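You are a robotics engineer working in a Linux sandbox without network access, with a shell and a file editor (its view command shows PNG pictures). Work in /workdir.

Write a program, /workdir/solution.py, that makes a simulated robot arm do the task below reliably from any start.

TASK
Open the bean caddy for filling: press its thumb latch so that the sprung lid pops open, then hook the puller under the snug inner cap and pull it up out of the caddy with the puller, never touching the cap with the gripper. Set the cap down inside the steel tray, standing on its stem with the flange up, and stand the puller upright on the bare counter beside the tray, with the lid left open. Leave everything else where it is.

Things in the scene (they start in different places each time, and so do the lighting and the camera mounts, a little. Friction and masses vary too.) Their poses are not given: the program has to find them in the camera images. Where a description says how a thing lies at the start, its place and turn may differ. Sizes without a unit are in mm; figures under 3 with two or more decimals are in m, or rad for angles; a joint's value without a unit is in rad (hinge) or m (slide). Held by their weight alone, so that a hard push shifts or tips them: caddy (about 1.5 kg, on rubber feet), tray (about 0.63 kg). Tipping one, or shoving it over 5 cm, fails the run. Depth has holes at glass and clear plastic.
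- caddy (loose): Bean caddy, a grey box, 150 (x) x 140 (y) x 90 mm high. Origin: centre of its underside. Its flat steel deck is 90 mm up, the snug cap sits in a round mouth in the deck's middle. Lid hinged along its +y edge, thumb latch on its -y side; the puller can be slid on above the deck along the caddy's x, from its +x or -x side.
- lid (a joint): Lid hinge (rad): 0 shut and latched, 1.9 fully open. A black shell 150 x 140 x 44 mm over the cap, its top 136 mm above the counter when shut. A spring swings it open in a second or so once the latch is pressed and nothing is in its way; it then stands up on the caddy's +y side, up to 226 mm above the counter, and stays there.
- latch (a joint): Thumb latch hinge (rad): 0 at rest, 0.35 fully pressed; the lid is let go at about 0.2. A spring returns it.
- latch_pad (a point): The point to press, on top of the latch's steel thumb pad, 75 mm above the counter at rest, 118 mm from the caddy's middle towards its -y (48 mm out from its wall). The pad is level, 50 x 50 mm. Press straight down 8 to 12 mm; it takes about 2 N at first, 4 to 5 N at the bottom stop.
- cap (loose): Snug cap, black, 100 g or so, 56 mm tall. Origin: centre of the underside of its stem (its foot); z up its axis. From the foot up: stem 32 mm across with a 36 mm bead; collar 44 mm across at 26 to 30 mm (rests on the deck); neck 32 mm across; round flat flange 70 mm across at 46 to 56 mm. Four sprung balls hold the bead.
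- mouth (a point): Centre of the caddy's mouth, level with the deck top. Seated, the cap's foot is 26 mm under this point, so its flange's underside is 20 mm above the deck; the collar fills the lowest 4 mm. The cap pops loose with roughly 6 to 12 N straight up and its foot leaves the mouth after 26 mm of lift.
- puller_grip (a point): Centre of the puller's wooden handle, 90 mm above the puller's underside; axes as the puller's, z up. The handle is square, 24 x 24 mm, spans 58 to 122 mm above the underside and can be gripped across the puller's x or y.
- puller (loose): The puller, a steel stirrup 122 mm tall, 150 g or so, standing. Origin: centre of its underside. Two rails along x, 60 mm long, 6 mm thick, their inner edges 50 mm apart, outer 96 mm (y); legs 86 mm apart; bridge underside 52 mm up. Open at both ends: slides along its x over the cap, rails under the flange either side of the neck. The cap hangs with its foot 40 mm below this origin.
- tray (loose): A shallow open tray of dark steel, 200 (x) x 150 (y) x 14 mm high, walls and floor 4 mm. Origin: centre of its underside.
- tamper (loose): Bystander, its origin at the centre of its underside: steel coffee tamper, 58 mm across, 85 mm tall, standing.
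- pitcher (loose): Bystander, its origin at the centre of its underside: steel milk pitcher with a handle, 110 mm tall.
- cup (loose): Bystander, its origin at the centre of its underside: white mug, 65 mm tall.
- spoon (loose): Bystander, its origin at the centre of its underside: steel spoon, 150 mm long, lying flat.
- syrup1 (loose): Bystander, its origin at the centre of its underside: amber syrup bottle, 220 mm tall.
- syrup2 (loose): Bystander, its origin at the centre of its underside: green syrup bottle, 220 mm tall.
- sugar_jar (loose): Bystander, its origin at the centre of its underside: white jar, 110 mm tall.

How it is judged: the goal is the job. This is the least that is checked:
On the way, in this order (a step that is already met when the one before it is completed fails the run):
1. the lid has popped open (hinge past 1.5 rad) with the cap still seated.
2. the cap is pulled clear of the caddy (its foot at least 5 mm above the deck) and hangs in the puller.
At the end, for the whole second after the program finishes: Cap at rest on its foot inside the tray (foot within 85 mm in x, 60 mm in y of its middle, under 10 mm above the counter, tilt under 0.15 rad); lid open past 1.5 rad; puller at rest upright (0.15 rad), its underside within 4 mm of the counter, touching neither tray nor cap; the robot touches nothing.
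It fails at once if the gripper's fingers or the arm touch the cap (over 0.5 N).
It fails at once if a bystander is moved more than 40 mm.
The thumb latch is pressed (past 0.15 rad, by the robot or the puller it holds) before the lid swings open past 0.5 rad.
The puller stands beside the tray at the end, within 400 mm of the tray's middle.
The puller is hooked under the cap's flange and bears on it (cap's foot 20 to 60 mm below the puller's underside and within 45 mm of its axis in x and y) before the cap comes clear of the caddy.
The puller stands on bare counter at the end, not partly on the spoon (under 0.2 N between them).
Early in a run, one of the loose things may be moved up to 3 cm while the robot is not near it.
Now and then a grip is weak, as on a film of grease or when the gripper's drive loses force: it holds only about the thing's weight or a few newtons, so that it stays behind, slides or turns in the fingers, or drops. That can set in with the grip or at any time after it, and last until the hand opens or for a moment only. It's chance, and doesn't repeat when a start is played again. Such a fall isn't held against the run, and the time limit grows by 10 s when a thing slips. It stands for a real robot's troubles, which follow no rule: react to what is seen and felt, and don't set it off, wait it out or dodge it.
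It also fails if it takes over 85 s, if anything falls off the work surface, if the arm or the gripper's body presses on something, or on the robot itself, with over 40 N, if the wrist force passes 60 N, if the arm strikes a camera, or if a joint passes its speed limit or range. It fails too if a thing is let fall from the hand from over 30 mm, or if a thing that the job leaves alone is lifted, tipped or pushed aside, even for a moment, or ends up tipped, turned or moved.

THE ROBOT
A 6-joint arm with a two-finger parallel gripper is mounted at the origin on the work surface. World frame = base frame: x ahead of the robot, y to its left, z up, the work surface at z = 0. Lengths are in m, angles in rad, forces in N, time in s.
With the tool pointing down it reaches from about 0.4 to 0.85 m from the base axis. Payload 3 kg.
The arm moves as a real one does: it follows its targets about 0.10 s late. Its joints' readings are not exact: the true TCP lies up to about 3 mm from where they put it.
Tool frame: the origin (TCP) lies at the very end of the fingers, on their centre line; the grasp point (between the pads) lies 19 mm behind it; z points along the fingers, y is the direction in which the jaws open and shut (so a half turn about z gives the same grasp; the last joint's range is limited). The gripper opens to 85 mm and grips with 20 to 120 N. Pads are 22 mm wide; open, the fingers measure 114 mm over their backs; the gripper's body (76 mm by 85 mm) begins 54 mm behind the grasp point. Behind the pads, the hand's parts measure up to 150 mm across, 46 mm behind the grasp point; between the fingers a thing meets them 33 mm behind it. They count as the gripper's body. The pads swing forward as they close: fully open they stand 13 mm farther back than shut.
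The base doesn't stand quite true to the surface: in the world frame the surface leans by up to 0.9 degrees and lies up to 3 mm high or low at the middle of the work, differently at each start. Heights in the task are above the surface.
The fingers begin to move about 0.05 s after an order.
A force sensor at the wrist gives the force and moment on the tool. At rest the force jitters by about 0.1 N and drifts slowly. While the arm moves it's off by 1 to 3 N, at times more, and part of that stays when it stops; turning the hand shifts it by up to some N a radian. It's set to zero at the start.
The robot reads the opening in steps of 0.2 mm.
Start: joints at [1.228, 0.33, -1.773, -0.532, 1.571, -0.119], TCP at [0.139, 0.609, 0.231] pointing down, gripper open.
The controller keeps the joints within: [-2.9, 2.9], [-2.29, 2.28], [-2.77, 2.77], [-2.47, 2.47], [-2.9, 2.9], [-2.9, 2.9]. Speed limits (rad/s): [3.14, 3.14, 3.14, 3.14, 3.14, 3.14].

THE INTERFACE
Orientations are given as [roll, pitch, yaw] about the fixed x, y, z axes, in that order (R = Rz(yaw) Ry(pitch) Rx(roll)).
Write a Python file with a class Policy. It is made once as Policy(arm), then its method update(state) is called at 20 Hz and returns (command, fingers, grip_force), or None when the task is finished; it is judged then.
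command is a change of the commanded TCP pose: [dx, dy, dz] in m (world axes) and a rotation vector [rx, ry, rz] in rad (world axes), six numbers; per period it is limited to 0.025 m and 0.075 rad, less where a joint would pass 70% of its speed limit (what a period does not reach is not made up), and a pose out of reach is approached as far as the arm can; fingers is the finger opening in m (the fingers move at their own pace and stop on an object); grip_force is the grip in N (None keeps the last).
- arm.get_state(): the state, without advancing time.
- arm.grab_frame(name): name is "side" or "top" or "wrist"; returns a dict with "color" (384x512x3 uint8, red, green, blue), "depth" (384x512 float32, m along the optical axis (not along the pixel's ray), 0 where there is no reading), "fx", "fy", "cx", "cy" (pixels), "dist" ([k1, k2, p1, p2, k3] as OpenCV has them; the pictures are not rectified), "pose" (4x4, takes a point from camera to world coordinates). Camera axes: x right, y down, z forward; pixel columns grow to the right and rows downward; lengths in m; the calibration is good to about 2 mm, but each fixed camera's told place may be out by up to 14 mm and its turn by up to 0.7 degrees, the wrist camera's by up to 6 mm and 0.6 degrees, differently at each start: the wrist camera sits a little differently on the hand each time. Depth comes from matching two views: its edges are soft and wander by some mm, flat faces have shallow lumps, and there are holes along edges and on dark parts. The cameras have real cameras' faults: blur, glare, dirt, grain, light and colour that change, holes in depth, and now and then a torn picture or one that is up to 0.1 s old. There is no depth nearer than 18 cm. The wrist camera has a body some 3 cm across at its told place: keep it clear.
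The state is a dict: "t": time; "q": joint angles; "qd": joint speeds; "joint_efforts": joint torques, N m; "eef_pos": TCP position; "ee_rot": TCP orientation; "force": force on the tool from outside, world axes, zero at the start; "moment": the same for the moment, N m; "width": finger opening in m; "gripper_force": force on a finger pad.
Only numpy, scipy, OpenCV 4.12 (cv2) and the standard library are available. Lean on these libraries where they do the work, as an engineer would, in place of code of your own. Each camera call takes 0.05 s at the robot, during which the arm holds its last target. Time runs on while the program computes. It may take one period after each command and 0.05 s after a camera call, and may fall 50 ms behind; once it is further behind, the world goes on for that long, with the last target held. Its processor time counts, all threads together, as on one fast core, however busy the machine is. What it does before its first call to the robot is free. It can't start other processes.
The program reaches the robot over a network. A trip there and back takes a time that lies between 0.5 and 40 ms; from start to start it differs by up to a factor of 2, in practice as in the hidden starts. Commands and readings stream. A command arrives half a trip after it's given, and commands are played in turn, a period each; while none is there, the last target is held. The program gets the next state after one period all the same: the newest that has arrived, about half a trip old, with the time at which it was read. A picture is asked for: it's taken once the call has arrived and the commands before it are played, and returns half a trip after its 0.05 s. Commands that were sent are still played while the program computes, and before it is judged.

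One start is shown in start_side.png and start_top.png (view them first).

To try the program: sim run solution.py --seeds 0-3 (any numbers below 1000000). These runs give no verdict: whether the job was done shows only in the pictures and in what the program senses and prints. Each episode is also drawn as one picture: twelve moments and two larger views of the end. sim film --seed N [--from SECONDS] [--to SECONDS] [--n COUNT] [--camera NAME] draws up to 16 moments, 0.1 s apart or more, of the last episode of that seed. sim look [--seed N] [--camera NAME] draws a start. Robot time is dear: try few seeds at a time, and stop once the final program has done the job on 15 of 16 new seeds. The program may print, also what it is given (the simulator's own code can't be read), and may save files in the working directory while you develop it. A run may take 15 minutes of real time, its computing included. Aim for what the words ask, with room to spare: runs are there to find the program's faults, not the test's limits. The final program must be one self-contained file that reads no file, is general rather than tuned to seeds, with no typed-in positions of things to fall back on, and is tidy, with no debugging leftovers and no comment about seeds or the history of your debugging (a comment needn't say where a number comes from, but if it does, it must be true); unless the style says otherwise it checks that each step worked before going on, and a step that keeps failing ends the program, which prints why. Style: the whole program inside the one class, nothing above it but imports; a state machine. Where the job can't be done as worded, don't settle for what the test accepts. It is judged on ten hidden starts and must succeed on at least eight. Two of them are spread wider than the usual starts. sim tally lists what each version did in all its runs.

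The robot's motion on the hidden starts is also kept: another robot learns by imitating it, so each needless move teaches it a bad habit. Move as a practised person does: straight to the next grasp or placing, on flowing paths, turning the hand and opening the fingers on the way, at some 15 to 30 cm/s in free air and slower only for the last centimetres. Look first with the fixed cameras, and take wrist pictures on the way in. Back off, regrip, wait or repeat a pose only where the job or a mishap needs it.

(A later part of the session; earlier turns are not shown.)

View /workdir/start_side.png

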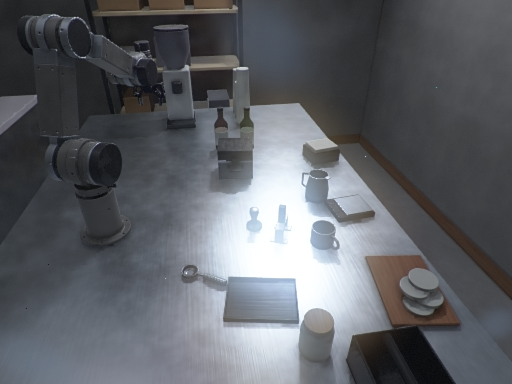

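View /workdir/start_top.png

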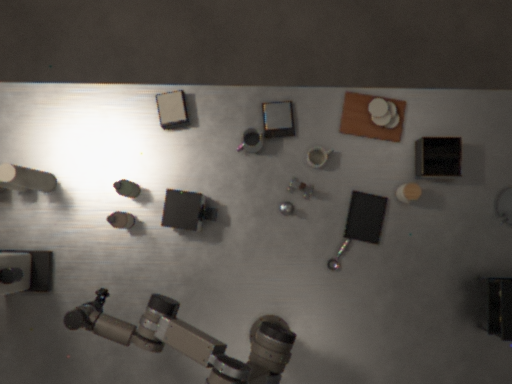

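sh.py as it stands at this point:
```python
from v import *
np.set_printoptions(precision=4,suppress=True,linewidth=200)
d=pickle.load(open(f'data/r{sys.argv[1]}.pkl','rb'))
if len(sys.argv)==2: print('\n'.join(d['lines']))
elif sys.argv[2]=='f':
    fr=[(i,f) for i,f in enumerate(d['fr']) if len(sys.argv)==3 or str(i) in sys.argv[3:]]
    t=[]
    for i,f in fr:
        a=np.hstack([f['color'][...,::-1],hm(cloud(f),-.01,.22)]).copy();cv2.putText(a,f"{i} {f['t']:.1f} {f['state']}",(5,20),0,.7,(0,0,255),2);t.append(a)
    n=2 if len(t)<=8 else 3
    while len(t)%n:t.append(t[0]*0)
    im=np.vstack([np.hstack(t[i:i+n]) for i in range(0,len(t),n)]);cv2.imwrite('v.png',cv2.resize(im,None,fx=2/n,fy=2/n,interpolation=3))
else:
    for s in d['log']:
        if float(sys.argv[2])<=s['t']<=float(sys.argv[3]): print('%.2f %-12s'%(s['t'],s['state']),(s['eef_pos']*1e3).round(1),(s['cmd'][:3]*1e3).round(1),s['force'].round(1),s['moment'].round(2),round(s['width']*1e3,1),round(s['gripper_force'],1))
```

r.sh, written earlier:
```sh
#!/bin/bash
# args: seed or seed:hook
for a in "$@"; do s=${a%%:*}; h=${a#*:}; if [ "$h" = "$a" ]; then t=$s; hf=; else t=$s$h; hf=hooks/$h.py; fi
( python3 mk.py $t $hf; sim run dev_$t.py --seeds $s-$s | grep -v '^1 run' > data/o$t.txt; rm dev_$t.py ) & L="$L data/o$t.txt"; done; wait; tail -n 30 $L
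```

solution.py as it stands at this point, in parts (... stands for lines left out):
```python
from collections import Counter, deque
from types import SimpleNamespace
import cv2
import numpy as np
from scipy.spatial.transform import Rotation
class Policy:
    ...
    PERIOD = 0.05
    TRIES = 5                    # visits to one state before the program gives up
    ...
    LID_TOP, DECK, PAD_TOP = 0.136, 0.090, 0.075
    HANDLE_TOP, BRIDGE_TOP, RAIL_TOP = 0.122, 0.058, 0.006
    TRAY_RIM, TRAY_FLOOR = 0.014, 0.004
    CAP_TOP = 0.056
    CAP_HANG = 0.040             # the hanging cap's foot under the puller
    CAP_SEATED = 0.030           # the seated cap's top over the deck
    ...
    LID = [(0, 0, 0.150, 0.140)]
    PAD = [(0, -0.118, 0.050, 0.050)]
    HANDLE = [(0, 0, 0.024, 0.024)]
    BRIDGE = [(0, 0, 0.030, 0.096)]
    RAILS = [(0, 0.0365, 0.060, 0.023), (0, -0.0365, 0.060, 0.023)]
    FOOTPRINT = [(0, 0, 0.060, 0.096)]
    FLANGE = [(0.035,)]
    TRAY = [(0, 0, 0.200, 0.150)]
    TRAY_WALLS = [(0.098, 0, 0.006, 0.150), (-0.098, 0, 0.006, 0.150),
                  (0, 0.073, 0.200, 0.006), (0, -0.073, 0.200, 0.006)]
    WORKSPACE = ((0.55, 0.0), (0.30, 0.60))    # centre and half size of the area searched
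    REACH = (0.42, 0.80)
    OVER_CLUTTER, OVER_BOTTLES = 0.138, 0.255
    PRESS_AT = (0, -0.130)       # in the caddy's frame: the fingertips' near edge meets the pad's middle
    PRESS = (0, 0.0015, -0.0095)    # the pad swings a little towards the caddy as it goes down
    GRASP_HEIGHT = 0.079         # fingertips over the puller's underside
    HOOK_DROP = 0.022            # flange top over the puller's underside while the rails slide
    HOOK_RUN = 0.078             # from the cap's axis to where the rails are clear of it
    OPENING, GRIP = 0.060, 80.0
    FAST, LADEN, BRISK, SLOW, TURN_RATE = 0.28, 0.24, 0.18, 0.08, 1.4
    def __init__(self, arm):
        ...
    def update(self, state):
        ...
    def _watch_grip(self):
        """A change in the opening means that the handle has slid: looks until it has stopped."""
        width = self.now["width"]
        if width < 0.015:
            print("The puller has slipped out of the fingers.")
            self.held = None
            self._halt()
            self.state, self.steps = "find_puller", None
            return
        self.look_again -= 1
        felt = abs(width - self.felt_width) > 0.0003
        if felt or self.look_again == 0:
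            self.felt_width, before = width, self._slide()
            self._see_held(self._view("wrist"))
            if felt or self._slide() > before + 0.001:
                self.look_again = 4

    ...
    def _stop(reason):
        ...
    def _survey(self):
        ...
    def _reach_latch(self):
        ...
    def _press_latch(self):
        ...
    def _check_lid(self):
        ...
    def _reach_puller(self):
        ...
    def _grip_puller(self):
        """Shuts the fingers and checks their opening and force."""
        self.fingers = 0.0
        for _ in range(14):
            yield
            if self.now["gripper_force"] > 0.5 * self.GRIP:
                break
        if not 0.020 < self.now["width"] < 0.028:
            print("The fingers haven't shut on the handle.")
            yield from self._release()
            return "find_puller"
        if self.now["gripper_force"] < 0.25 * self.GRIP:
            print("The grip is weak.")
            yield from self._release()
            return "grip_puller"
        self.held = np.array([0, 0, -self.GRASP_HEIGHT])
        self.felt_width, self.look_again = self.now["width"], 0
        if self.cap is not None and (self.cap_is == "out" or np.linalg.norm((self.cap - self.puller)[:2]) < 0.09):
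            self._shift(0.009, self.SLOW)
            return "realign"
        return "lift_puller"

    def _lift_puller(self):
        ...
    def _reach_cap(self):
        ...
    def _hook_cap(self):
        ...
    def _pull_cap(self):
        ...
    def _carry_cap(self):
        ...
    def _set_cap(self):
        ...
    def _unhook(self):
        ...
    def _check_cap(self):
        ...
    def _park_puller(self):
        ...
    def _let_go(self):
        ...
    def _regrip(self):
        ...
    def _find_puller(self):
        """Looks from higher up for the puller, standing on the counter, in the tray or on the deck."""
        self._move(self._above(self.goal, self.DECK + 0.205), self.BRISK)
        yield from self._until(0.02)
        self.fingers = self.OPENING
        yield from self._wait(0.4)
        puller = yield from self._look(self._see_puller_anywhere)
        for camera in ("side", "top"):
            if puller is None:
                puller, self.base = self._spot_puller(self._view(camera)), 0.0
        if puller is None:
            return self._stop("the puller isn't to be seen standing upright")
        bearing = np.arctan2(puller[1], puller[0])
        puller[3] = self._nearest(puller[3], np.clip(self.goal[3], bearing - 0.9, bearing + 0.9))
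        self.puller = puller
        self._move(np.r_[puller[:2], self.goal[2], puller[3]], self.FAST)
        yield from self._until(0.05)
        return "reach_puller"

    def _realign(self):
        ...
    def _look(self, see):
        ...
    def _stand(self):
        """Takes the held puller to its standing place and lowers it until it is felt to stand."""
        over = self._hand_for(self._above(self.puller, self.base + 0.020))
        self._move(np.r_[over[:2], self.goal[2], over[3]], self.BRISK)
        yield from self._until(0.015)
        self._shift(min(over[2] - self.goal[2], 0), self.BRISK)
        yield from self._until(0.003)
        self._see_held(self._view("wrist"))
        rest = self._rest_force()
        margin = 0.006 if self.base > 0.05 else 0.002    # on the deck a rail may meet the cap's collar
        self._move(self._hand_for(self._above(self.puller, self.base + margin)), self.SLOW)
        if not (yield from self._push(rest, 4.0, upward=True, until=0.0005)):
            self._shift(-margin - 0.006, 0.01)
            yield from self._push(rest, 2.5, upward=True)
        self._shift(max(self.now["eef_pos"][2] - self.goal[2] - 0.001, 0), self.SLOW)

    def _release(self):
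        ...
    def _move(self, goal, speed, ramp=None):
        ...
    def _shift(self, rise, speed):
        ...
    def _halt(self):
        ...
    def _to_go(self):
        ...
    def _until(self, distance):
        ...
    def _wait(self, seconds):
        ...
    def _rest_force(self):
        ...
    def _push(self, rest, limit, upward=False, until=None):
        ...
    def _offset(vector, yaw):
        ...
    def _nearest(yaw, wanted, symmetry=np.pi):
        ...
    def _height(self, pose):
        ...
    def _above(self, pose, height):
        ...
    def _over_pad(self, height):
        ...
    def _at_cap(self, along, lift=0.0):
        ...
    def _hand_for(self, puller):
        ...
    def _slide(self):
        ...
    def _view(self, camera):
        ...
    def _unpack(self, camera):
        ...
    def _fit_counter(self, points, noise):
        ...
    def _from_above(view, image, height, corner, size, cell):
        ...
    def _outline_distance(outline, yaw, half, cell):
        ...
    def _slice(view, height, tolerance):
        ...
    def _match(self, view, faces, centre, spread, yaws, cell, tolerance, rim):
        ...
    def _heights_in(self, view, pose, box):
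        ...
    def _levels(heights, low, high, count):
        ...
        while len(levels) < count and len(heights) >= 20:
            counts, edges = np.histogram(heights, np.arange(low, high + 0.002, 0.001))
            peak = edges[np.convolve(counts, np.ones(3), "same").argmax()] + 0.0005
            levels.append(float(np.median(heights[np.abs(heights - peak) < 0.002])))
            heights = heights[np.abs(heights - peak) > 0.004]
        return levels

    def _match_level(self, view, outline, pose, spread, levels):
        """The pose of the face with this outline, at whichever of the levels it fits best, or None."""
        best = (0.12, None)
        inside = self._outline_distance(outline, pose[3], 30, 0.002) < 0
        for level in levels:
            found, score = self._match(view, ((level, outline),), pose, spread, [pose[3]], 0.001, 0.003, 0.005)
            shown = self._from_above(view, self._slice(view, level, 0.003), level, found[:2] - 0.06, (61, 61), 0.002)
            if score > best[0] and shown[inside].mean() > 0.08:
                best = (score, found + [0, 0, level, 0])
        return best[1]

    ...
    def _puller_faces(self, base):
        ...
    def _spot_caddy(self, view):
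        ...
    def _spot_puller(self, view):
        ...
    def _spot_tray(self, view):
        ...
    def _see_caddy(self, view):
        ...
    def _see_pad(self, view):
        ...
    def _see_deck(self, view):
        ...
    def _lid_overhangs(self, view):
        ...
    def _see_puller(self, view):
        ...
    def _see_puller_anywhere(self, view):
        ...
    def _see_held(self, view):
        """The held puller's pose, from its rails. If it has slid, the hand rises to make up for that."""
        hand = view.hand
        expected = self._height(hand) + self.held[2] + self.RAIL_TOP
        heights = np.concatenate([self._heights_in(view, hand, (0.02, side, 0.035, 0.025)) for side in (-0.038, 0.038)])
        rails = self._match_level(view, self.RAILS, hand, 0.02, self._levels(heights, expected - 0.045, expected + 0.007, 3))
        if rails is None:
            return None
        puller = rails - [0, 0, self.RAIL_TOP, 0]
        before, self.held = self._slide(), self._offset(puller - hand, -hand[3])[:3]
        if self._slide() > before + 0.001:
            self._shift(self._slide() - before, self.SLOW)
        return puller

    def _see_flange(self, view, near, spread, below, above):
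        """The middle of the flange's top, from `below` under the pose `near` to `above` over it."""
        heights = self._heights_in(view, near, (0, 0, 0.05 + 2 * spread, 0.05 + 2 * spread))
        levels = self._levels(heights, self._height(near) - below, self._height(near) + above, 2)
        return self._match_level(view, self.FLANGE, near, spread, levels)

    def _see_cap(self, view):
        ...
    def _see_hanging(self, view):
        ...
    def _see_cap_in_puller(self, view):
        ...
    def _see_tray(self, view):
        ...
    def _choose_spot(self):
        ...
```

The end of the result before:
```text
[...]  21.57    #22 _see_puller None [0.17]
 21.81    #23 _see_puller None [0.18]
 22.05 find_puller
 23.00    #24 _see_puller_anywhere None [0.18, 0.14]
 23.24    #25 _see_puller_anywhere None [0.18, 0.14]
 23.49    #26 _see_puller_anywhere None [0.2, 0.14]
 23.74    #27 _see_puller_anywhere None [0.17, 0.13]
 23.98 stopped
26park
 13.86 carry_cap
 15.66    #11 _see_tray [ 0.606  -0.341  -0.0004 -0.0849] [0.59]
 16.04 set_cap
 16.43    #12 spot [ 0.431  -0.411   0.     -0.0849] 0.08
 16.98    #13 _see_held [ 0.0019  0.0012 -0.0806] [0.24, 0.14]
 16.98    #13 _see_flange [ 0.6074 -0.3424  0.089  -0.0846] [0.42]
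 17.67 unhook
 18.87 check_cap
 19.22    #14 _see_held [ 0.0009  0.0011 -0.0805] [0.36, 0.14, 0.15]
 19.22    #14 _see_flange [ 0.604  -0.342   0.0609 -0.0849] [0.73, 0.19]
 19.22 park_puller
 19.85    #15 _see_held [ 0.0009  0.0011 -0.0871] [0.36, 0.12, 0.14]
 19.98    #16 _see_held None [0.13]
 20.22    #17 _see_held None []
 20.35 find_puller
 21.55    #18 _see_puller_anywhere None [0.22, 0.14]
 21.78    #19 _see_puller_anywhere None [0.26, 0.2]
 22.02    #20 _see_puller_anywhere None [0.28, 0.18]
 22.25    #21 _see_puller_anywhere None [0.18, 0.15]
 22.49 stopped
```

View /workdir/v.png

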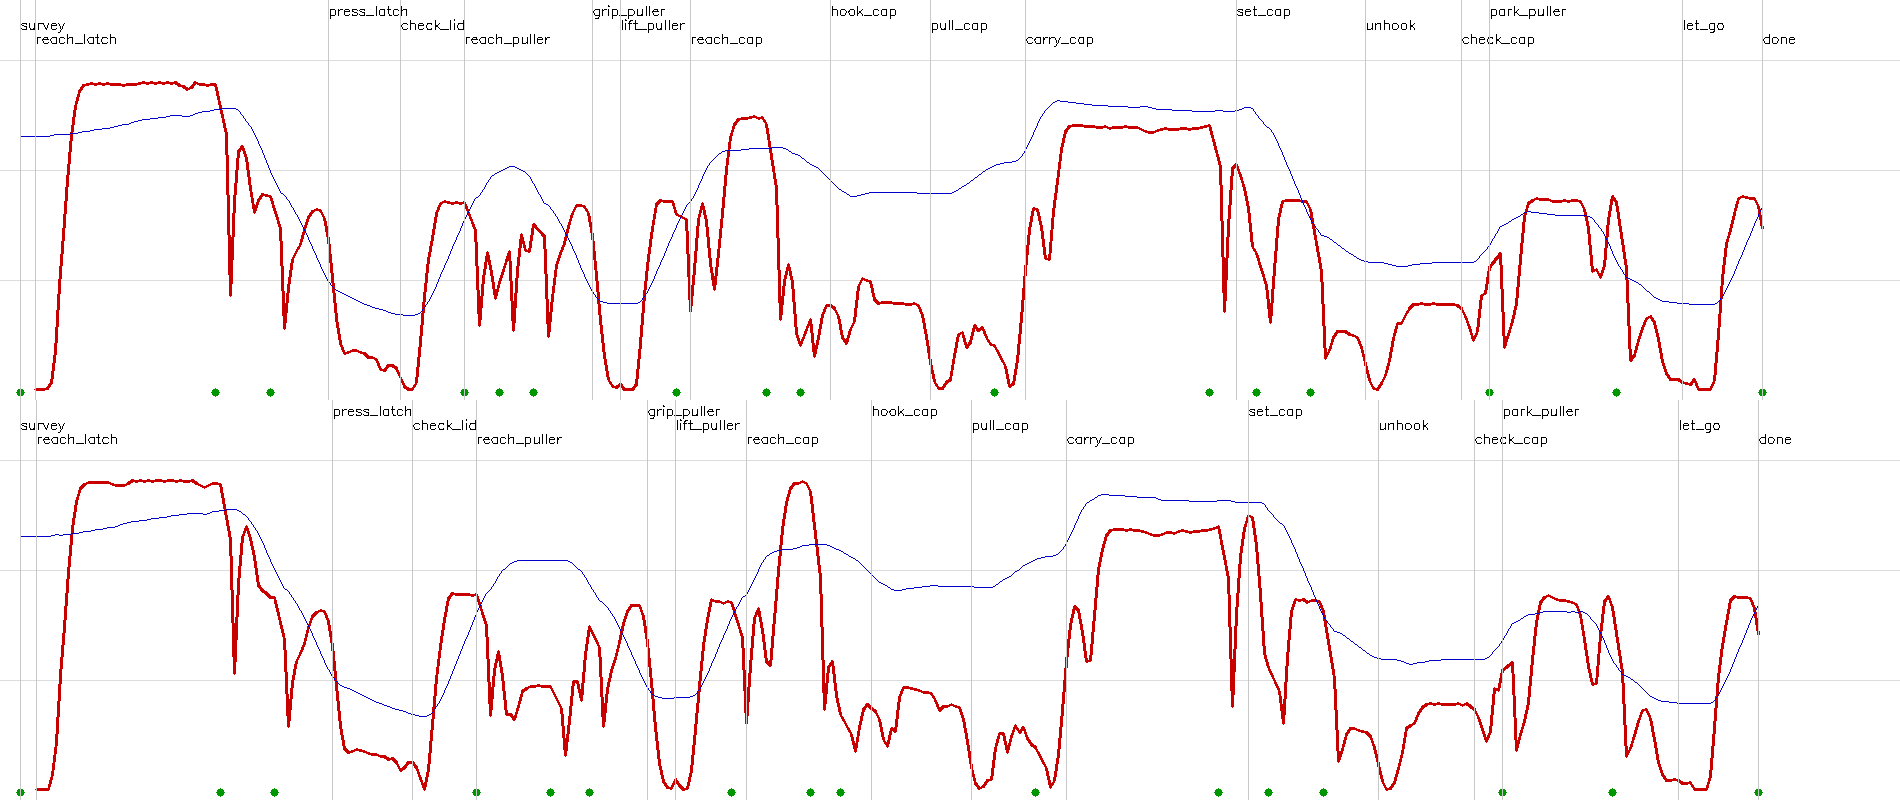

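```bash
cd /workdir; python3 sh.py 25unhook f 14 15 16 18 19 20 ; cp v.png v1.png; python3 sh.py 26park f 15 16 17 19; python3 -c "
import cv2,numpy as np;cv2.imwrite('v.png',np.vstack([cv2.imread('v1.png'),cv2.imread('v.png')]))"; python3 sh.py 25unhook 18.2 19.5
```

View /workdir/v.png

```text
18.20 unhook       [ 425.2 -318.7  120.9] [ 414.1 -322.5  123.5] [ 0.4  0.6 -1.8] [ 0.   -0.03 -0.01] 23.1 80.3
18.25 unhook       [ 422.3 -319.3  120.5] [ 410.3 -323.6  123.5] [ 0.2  0.9 -1.3] [-0.01 -0.03  0.  ] 23.1 80.3
18.30 unhook       [ 419.2 -320.2  120.9] [ 406.5 -324.6  123.5] [ 0.5  0.2 -0.7] [-0.01 -0.03  0.  ] 23.1 80.3
18.35 unhook       [ 415.8 -321.3  121.5] [ 402.8 -325.6  123.5] [ 0.  -0.  -0.7] [-0.02 -0.03 -0.01] 23.1 80.3
18.40 unhook       [ 412.3 -322.4  122. ] [ 399.  -326.6  123.8] [-0.   0.3 -0.6] [ 0.04 -0.   -0.01] 23.7 33.9
18.54 unhook       [ 403.6 -325.2  123.3] [ 395.2 -327.6  125.5] [ 1.8 -2.2 -2.4] [-0.55 -0.24 -0.01] 28.0 1.7
18.69 unhook       [ 399.6 -326.3  124. ] [ 391.5 -328.6  129.1] [-0.4 -0.1 -0.1] [-0.03  0.03 -0.  ] 28.0 0.0
18.74 unhook       [ 399.  -326.5  124.3] [ 387.7 -329.6  133.7] [ 0.6  0.4 -0.5] [ 0.   -0.06  0.01] 28.0 0.0
18.79 unhook       [ 397.2 -327.3  125.8] [ 383.9 -330.6  138.3] [ 0.5  0.6 -1.8] [ 0.06 -0.03 -0.  ] 27.4 0.1
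18.94 unhook       [ 389.5 -330.2  134.8] [ 380.2 -331.6  144. ] [-0.9  0.1 -0.4] [-0.01  0.03  0.  ] 15.9 78.3
19.08 unhook       [ 385.2 -330.8  138.7] [ 376.4 -332.7  151.7] [-0.8 -0.1 -0.2] [-0.01  0.02 -0.01] 15.1 78.3
19.23 unhook       [ 381.3 -331.5  143.9] [ 372.6 -333.7  160.2] [-0.8 -0.2 -0.2] [-0.    0.01  0.  ] 15.1 78.3
19.27 unhook       [ 380.4 -331.8  145.2] [ 368.9 -334.7  167.6] [ 0.6  0.3 -2.1] [-0.01 -0.1  -0.01] 15.1 78.3
19.32 unhook       [ 377.9 -331.9  148.7] [ 365.4 -335.6  172.9] [ 0.6 -0.3 -1.4] [-0.01 -0.09  0.  ] 15.1 78.3
19.38 find_puller  [ 373.9 -331.6  154.2] [ 365.4 -335.6  173.4] [-0.3  0.  -1.5] [-0.01 -0.05  0.  ] 14.9 78.3
19.43 find_puller  [ 369.4 -331.4  160.2] [ 365.4 -335.6  175.3] [-1.2  0.1 -1. ] [-0.   -0.04  0.  ] 14.9 78.3
19.48 find_puller  [ 365.6 -331.6  165.5] [ 365.4 -335.6  179.6] [-1.6 -0.1  0.4] [0.   0.06 0.  ] 14.9 78.4
```

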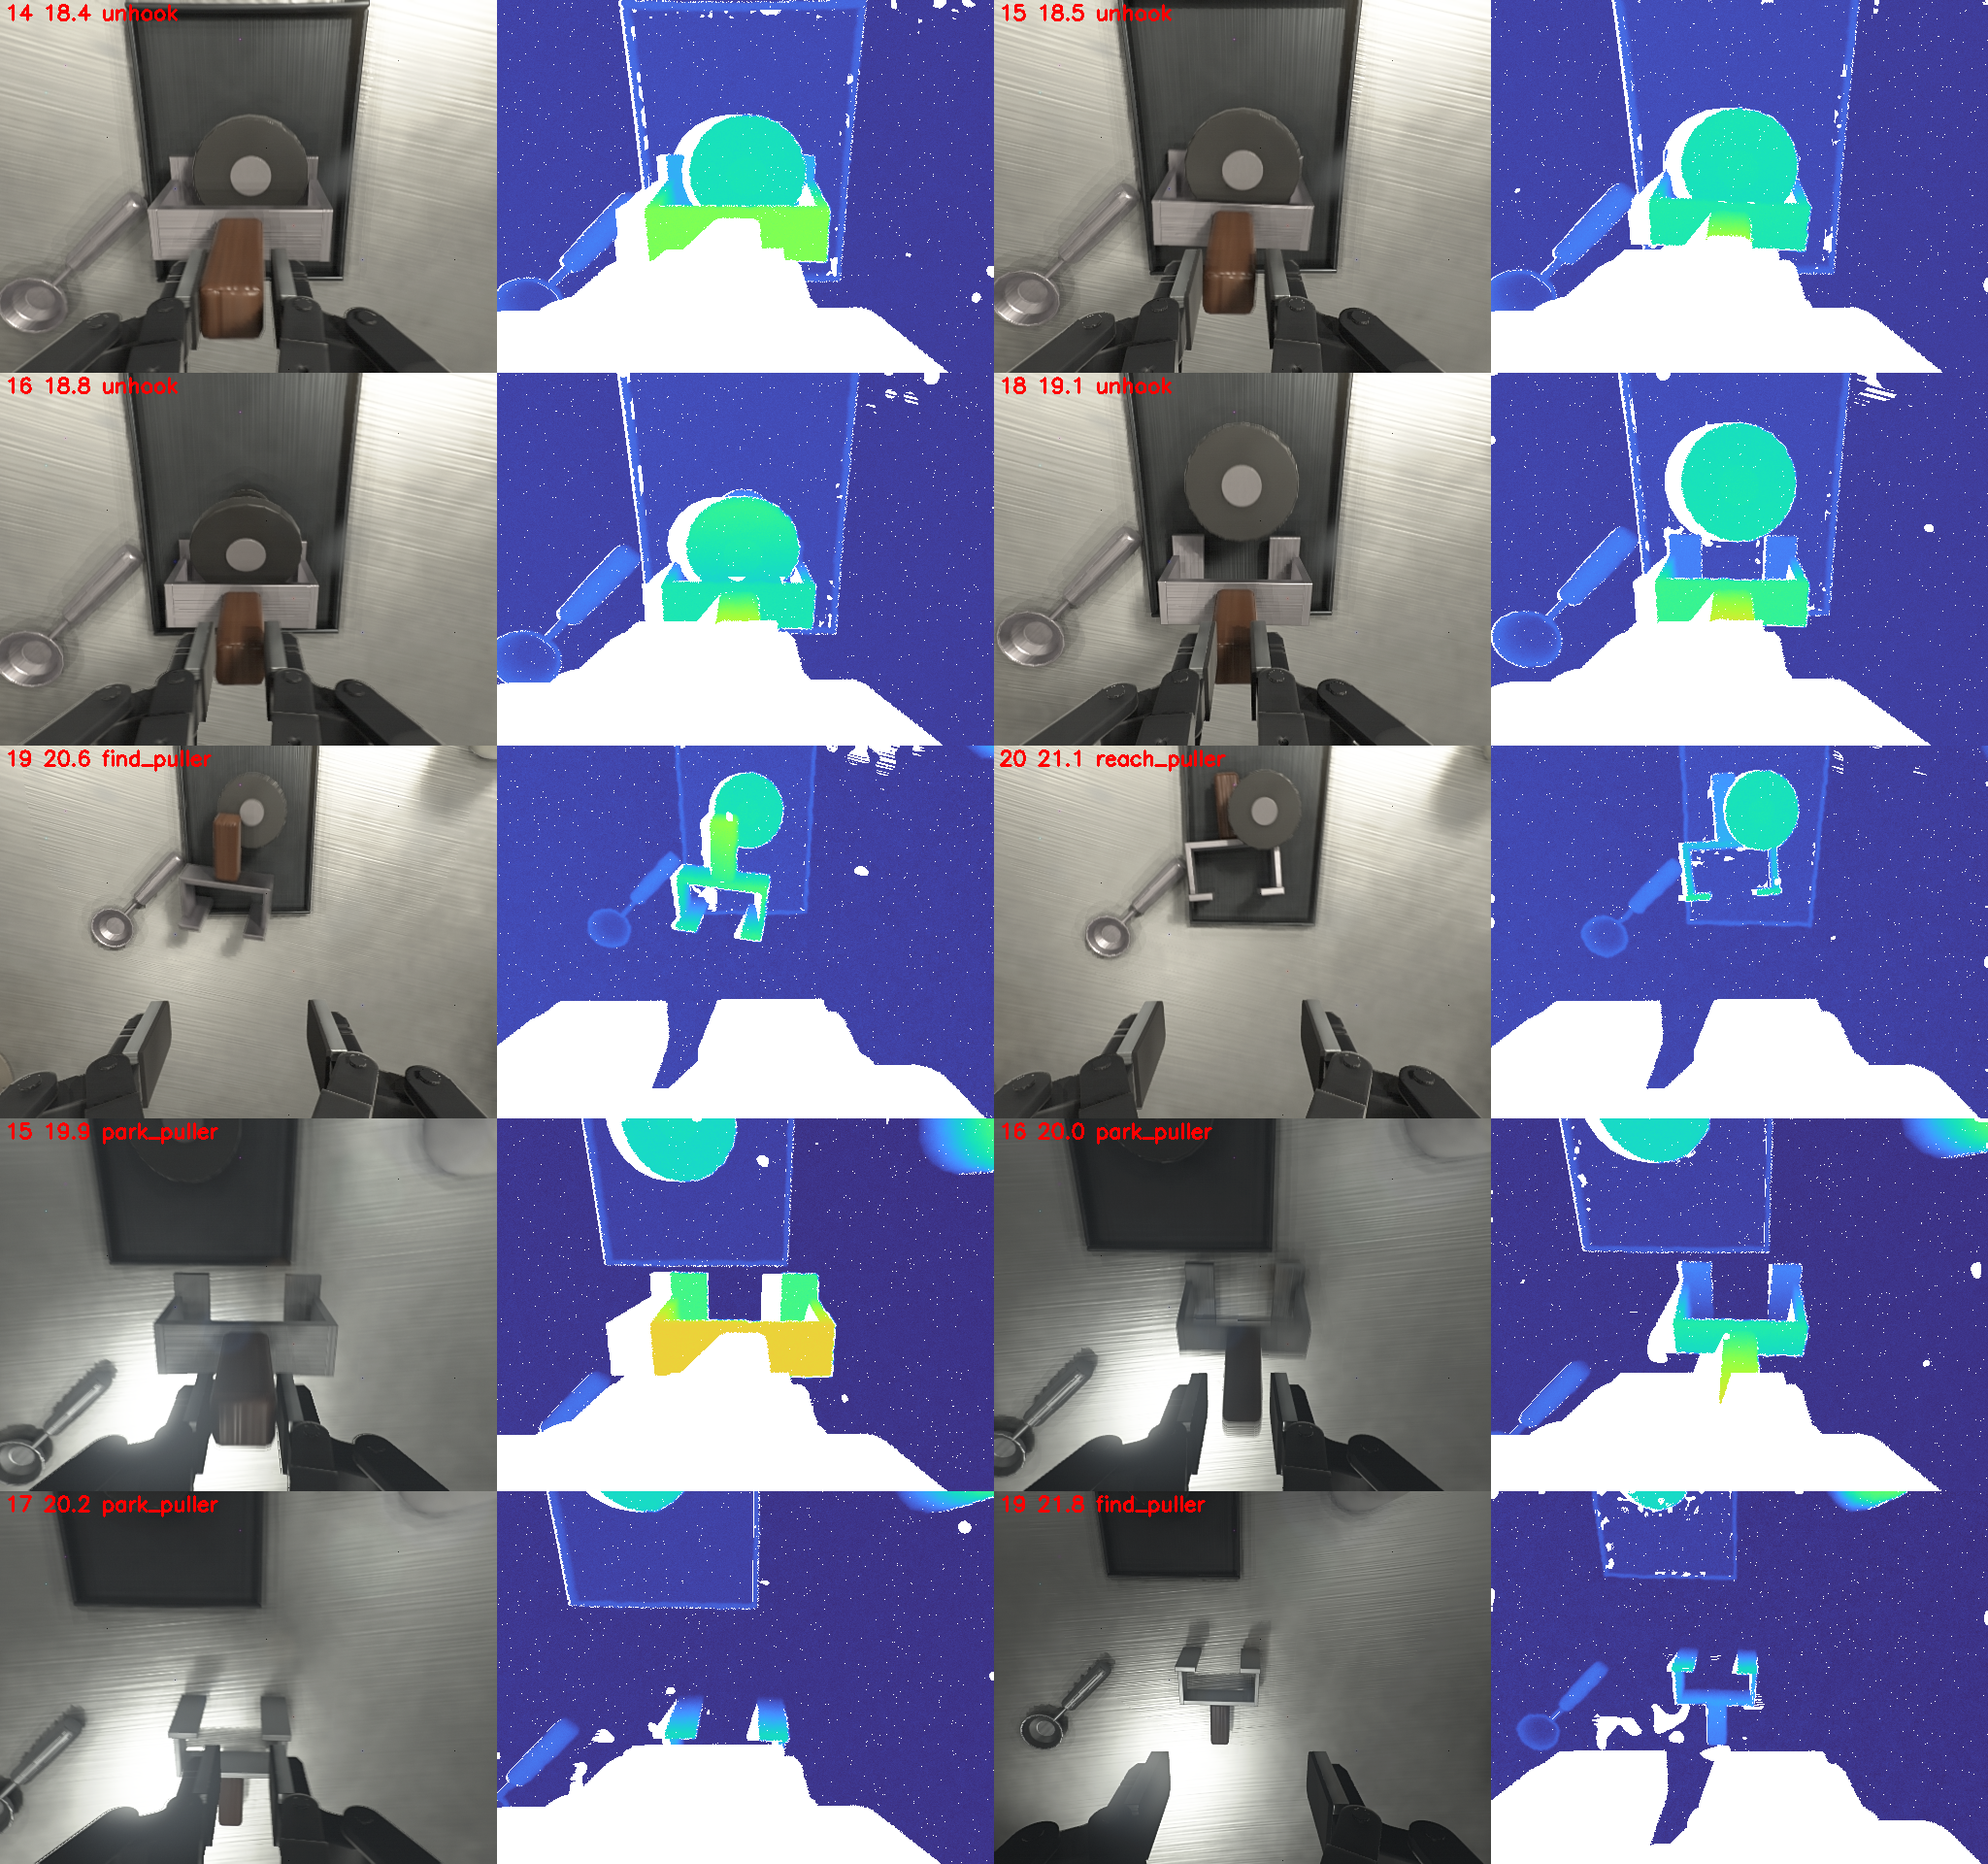

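```bash
cd /workdir; python3 - <<'E'
s=open('solution.py').read()
def rep(a,b):
    global s
    assert s.count(a)==1,a
    s=s.replace(a,b)
rep("if width < 0.015:\n            print(\"The puller has slipped out","if width < 0.007:\n            print(\"The puller has slipped out")
rep('''            self._see_held(self._view("wrist"))
            if felt or self._slide() > before + 0.001:
                self.look_again = 4
''','''            puller = self._see_held(self._view("wrist"))
            if felt or self._slide() > before + 0.001:
                self.look_again = 4
            if puller is not None and self._slide() > 0.015 and self._height(puller) < 0.014 and self.state != "regrip":
                print("The puller has slid down onto the counter or the tray.")
                self.puller, self.base = puller, self._height(puller)
                self.state, self.steps = "regrip", None
''')
a=s.index("        expected = self._height(hand) + self.held[2]");b=s.index("        before, self.held = ")
s=s[:a]+'''        for outline, top, ahead in ((self.RAILS, self.RAIL_TOP, 0.02), (self.BRIDGE, self.BRIDGE_TOP, 0)):
            expected = self._height(hand) + self.held[2] + top
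            heights = np.concatenate([self._heights_in(view, hand, (ahead, side, 0.035, 0.025)) for side in (-0.038, 0.038)])
            face = self._match_level(view, outline, hand, (0.02, 0.012),
                                     self._levels(heights, expected - 0.045, expected + 0.007, 3), 0.17)
            if face is not None:
                break
        else:
            return None
        puller = face - [0, 0, top, 0]
'''+s[b:]
rep('''"""The held puller's pose, from its rails. If it has slid, the hand rises to make up for that."""''','''"""The held puller's pose, by its rails or else its bridge; the hand rises by what it has slid."""''')
rep("def _match_level(self, view, outline, pose, spread, levels):","def _match_level(self, view, outline, pose, spread, levels, least):")
rep("best = (0.12, None)","best = (least, None)")
rep("self.FLANGE, near, spread, levels)","self.FLANGE, near, spread, levels, 0.12)")
rep('''        self._move(self._above(self.goal, self.DECK + 0.205), self.BRISK)
        yield from self._until(0.02)
        self.fingers = self.OPENING
        yield from self._wait(0.4)
''','''        yield from self._release()
        self._move(self._above(self.goal, self.DECK + 0.205), self.BRISK)
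        yield from self._until(0.002)
''')
rep('''            print("The fingers haven't shut on the handle.")
            yield from self._release()
''','''            print("The fingers haven't shut on the handle.")
''')
open('solution.py','w').write(s)
E
mkhook(){ cat > hooks/$1.py <<E
if not hasattr(s,'t0') and s.state=='$2': s.t0=st['t']
if r is not None and hasattr(s,'t0') and $3<=st['t']-s.t0<$3+$4: r=(r[0],$5,r[2])
E
}
mkhook unhook unhook 0.5 0.3 0.0245; mkhook hook hook_cap 0.6 0.3 0.0245; mkhook carryb carry_cap 1.3 0.04 0.0245;mkhook unhookb unhook 0.15 0.3 0.0245
./r.sh 25:unhook 27:hook 28:carryb 29:unhookb; for t in 25unhook 27hook 28carryb 29unhookb; do echo $t; python3 sh.py $t | grep -v spot_ | awk '$1>10.5' | grep -v lid_over; done
```

```text
==> data/o25unhook.txt <==
seed 25: ran (25.97 s, 0.06 s of it while the program computed)
  peaks (forces smoothed over 0.04 s; joint_speed as a share of its limit): {'wrist_N': 9.25, 'joint_speed': 0.43}
  printed:
    The puller has slid down onto the counter or the tray.
    Stopped: the cap doesn't stand on its stem.
seed 25 drawn, picture: /workdir/pics/film_27_25.png

==> data/o27hook.txt <==
seed 27: ran (26.28 s)
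  peaks (forces smoothed over 0.04 s; joint_speed as a share of its limit): {'wrist_N': 12.32, 'joint_speed': 0.55}
  printed:
    Done: the lid is open, the cap stands in the tray and the puller beside it.
seed 27 drawn, picture: /workdir/pics/film_26_27.png

==> data/o28carryb.txt <==
seed 28: ran (23.65 s)
  peaks (forces smoothed over 0.04 s; joint_speed as a share of its limit): {'wrist_N': 10.88, 'joint_speed': 0.33}
  printed:
    Done: the lid is open, the cap stands in the tray and the puller beside it.
seed 28 drawn, picture: /workdir/pics/film_28_28.png

==> data/o29unhookb.txt <==
seed 29: ran (26.01 s)
  peaks (forces smoothed over 0.04 s; joint_speed as a share of its limit): {'wrist_N': 12.42, 'joint_speed': 0.46}
  printed:
    The rails have caught on the way out.
    Done: the lid is open, the cap stands in the tray and the puller beside it.
seed 29 drawn, picture: /workdir/pics/film_29_29.png
25unhook
 10.63    #9 _see_held [ 0.0006  0.0041 -0.0803] [0.36, 0.14, 0.16]
 10.63    #9 _see_flange [ 0.5835  0.2635  0.1206 -0.0884] [0.83, 0.36]
 11.03 hook_cap
 12.28 pull_cap
 13.07    #10 _see_held [ 0.0006  0.0041 -0.0804] [0.24, 0.0, 0.11]
 13.07    #10 _see_flange [ 0.5849  0.2617  0.1413 -0.0887] [0.43]
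 13.47 carry_cap
 15.88    #11 _see_tray [ 0.431  -0.315   0.004   0.2597] [0.55]
 16.23 set_cap
 16.62    #12 spot [ 0.326  -0.5     0.      0.2597] 0.08
 17.17    #13 _see_held [-0.0002  0.0032 -0.0805] [0.23, 0.13]
 17.17    #13 _see_flange [ 0.4341 -0.3195  0.0945  0.2594] [0.42]
 17.86 unhook
 18.46    #14 _see_held [ 0.0001  0.0041 -0.0839] [0.14, 0.0, 0.09, 0.58, 0.2, 0.27]
 18.60    #15 _see_held [ 0.002   0.0036 -0.0873] [0.14, 0.0, 0.1, 0.59, 0.17, 0.22]
 18.85    #16 _see_held [-0.0041  0.0042 -0.1163] [0.02, 0.11, 0.12, 0.64, 0.14, 0.25]
 18.85 regrip
 19.00    #17 _see_held [-0.0048  0.0054 -0.116 ] [0.02, 0.27]
 19.24    #18 _see_held [-0.0048  0.0054 -0.1161] [0.02, 0.28]
 19.38    #19 _see_held [-0.0058  0.0056 -0.1161] [0.01, 0.27, 0.13]
 20.98 grip_puller
 21.32 realign
 21.57    #20 _see_held [-0.0016  0.0056 -0.0813] [0.27, -0.0]
 21.57    #20 _see_flange None [0.15, 0.15]
 21.57    #20 _see_cap_in_puller None [0.15, 0.15]
 21.82    #21 _see_held [-0.0019  0.0046 -0.0813] [0.26, 0.0]
 21.82    #21 _see_flange None [0.17, 0.16]
 21.82    #21 _see_cap_in_puller None [0.17, 0.16]
 22.07    #22 _see_held [-0.0009  0.0044 -0.0813] [0.01, 0.23, 0.1]
 22.07    #22 _see_flange None [0.19, 0.17]
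 22.07    #22 _see_cap_in_puller None [0.19, 0.17]
 22.32    #23 _see_held [-0.0009  0.0044 -0.0812] [0.02, 0.22, 0.11]
 22.32    #23 _see_flange None [0.18, 0.19]
 22.32    #23 _see_cap_in_puller None [0.18, 0.19]
 22.56 lift_puller
 23.16    #24 _see_held [-0.0009  0.0044 -0.0813] [0.37, 0.14, 0.16]
 23.35 check_cap
 23.65    #25 _see_held [-0.0012  0.0034 -0.0813] [0.36, 0.14, 0.16]
 23.65    #25 _see_flange None [0.16, 0.15]
 23.90    #26 _see_held [-0.0012  0.0034 -0.0813] [0.36, 0.14, 0.15]
 23.90    #26 _see_flange None [0.14, 0.16]
 24.15    #27 _see_held [-0.0009  0.0044 -0.0812] [0.36, 0.14, 0.14]
 24.15    #27 _see_flange None [0.16, 0.18]
 24.39    #28 _see_held [-0.0009  0.0044 -0.0813] [0.37, 0.14]
 24.39    #28 _see_flange None [0.15, 0.18]
 24.63 stopped
27hook
 10.93    #8 _see_held [ 0.0004 -0.003  -0.0799] [0.38, 0.14, 0.09]
 10.93    #8 _see_flange [ 0.508   0.293   0.1225 -0.1483] [0.84, 0.36]
 11.38    #9 _see_held [ 0.0004 -0.003  -0.0799] [0.37, 0.15, 0.09]
 11.38    #9 _see_flange [ 0.508   0.293   0.1224 -0.1483] [0.83, 0.37]
 11.77 hook_cap
 12.52    #10 _see_held [-0.0004 -0.0041 -0.0838] [0.16, 0.05, 0.07, 0.55, 0.13, 0.12]
 12.67    #11 _see_held [-0.0015 -0.0033 -0.0887] [0.15, 0.03, 0.09, 0.55, 0.2, 0.24]
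 12.87    #12 _see_held [-0.0015 -0.0033 -0.0888] [0.01, 0.16, 0.08, 0.57, 0.25, 0.27]
 13.01    #13 _see_held [-0.0015 -0.0033 -0.089 ] [-0.0, 0.17, 0.09]
 13.30    #14 _see_held [-0.0015 -0.0033 -0.0892] [0.24, 0.03, 0.1]
 13.49 pull_cap
 14.34    #15 _see_held [-0.0015 -0.0033 -0.0891] [0.24, 0.02, 0.08]
 14.34    #15 _see_flange [ 0.5092  0.2911  0.1437 -0.1485] [0.45]
 14.74 carry_cap
 17.79    #16 _see_tray [ 0.469  -0.458  -0.0052  0.1224] [0.52]
 18.14 set_cap
 18.53    #17 spot [ 0.369  -0.633   0.      0.1224] 0.08
 19.08    #18 _see_held [-0.0014 -0.0029 -0.0894] [0.24, 0.1]
 19.08    #18 _see_flange [ 0.4708 -0.4616  0.0837  0.1222] [0.43]
 19.77 unhook
 20.98 check_cap
 21.32    #19 _see_held [-0.0014 -0.0029 -0.0893] [0.37, 0.15]
 21.32    #19 _see_flange [ 0.469  -0.459   0.0554  0.1224] [0.73, 0.21]
 21.32 park_puller
 22.92    #20 _see_held [-0.0015 -0.0038 -0.0894] [0.37, 0.0, 0.08]
 23.87 let_go
 24.87    #21 _see_puller [ 0.369  -0.634  -0.008   0.1322] [0.78, 0.74]
 24.87 done
28carryb
 10.62    #9 _see_held [-0.0001  0.0032 -0.0809] [0.36, 0.14, 0.12]
 10.62    #9 _see_flange [0.608  0.1765 0.1227 0.3214] [0.82, 0.33]
 11.01 hook_cap
 12.26 pull_cap
 13.06    #10 _see_held [ 0.0009  0.0028 -0.0809] [0.25, 0.08, 0.11]
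 13.06    #10 _see_flange [0.6092 0.1758 0.1437 0.3217] [0.44]
 13.44 carry_cap
 15.24    #11 _see_tray [ 0.585  -0.289   0.001  -0.2216] [0.58]
 15.62 set_cap
 16.01    #12 spot [ 0.405  -0.394   0.     -0.2216] 0.08
 16.56    #13 _see_held [ 0.0005  0.0022 -0.081 ] [0.24, 0.13, 0.11]
 16.56    #13 _see_flange [ 0.5847 -0.2917  0.0901 -0.2189] [0.42]
 17.29 unhook
 18.49 check_cap
 18.84    #14 _see_held [ 0.0003  0.0031 -0.0808] [0.36, 0.14, 0.16]
 18.84    #14 _see_flange [ 0.583  -0.289   0.0615 -0.2216] [0.75, 0.35]
 18.84 park_puller
 20.38    #15 _see_held [ 0.0005  0.0022 -0.0809] [0.37, 0.04, 0.16]
 21.26 let_go
 22.26    #16 _see_puller [ 0.405  -0.394  -0.0005 -0.2168] [0.77, 0.73]
 22.26 done
29unhookb
 11.14    #8 _see_held [-0.004  -0.0011 -0.0808] [0.36, 0.1, 0.15]
 11.14    #8 _see_flange [ 0.579   0.1895  0.1211 -0.1337] [0.81, 0.33]
 11.57    #9 _see_held [-0.003  -0.0004 -0.0807] [0.38, 0.06, 0.14]
 11.57    #9 _see_flange [ 0.579   0.1895  0.1208 -0.1337] [0.83, 0.36]
 11.96 hook_cap
 13.21 pull_cap
 14.01    #10 _see_held [-0.003  -0.0004 -0.0807] [0.24, 0.01, 0.11]
 14.01    #10 _see_flange [ 0.5783  0.1876  0.1403 -0.134 ] [0.42]
 14.39 carry_cap
 16.59    #11 _see_tray [ 0.413  -0.334   0.0071  0.0923] [0.51]
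 16.93 set_cap
 17.31    #12 spot [ 0.263  -0.494   0.      0.0923] 0.08
 17.86    #13 _see_held [-0.0031 -0.0007 -0.0807] [0.25, 0.09, 0.11]
 17.86    #13 _see_flange [ 0.4144 -0.3386  0.0975  0.0926] [0.41]
 18.54 unhook
 18.79    #14 _see_held [-0.0031 -0.0007 -0.0843] [0.01, 0.24, 0.09]
 18.93    #15 _see_held [-0.0013 -0.0029 -0.0844] [0.25, 0.0, 0.13]
 18.93 realign
 19.16    #16 _see_held [-0.0022 -0.0018 -0.0845] [0.0, 0.24, 0.12]
 19.16    #17 _see_held [-0.0022 -0.0018 -0.0845] [0.0, 0.23, 0.12]
 19.16    #17 _see_flange [ 0.4123 -0.3391  0.0667  0.0921] [0.23, 0.32]
 19.16    #17 _see_cap_in_puller [ 0.4123 -0.3391  0.0667  0.0921] [0.23, 0.32]
 19.38    #18 _see_held [-0.0012 -0.0019 -0.0844] [0.01, 0.23, 0.12]
 19.61 unhook
 19.66    #19 _see_held [-0.0021 -0.0008 -0.0846] [0.01, 0.21, 0.07]
 20.84 check_cap
 21.19    #20 _see_held [-0.0022 -0.0018 -0.0845] [0.36, 0.08, 0.15]
 21.19    #20 _see_flange [ 0.4103 -0.3321  0.0691  0.0923] [0.77, 0.22]
 21.19 park_puller
 22.77    #21 _see_held [-0.0022 -0.0018 -0.0846] [0.37, 0.0, 0.16]
 23.61 let_go
 24.61    #22 _see_puller [ 0.264  -0.493   0.0106  0.0935] [0.78, 0.73]
 24.61 done
```

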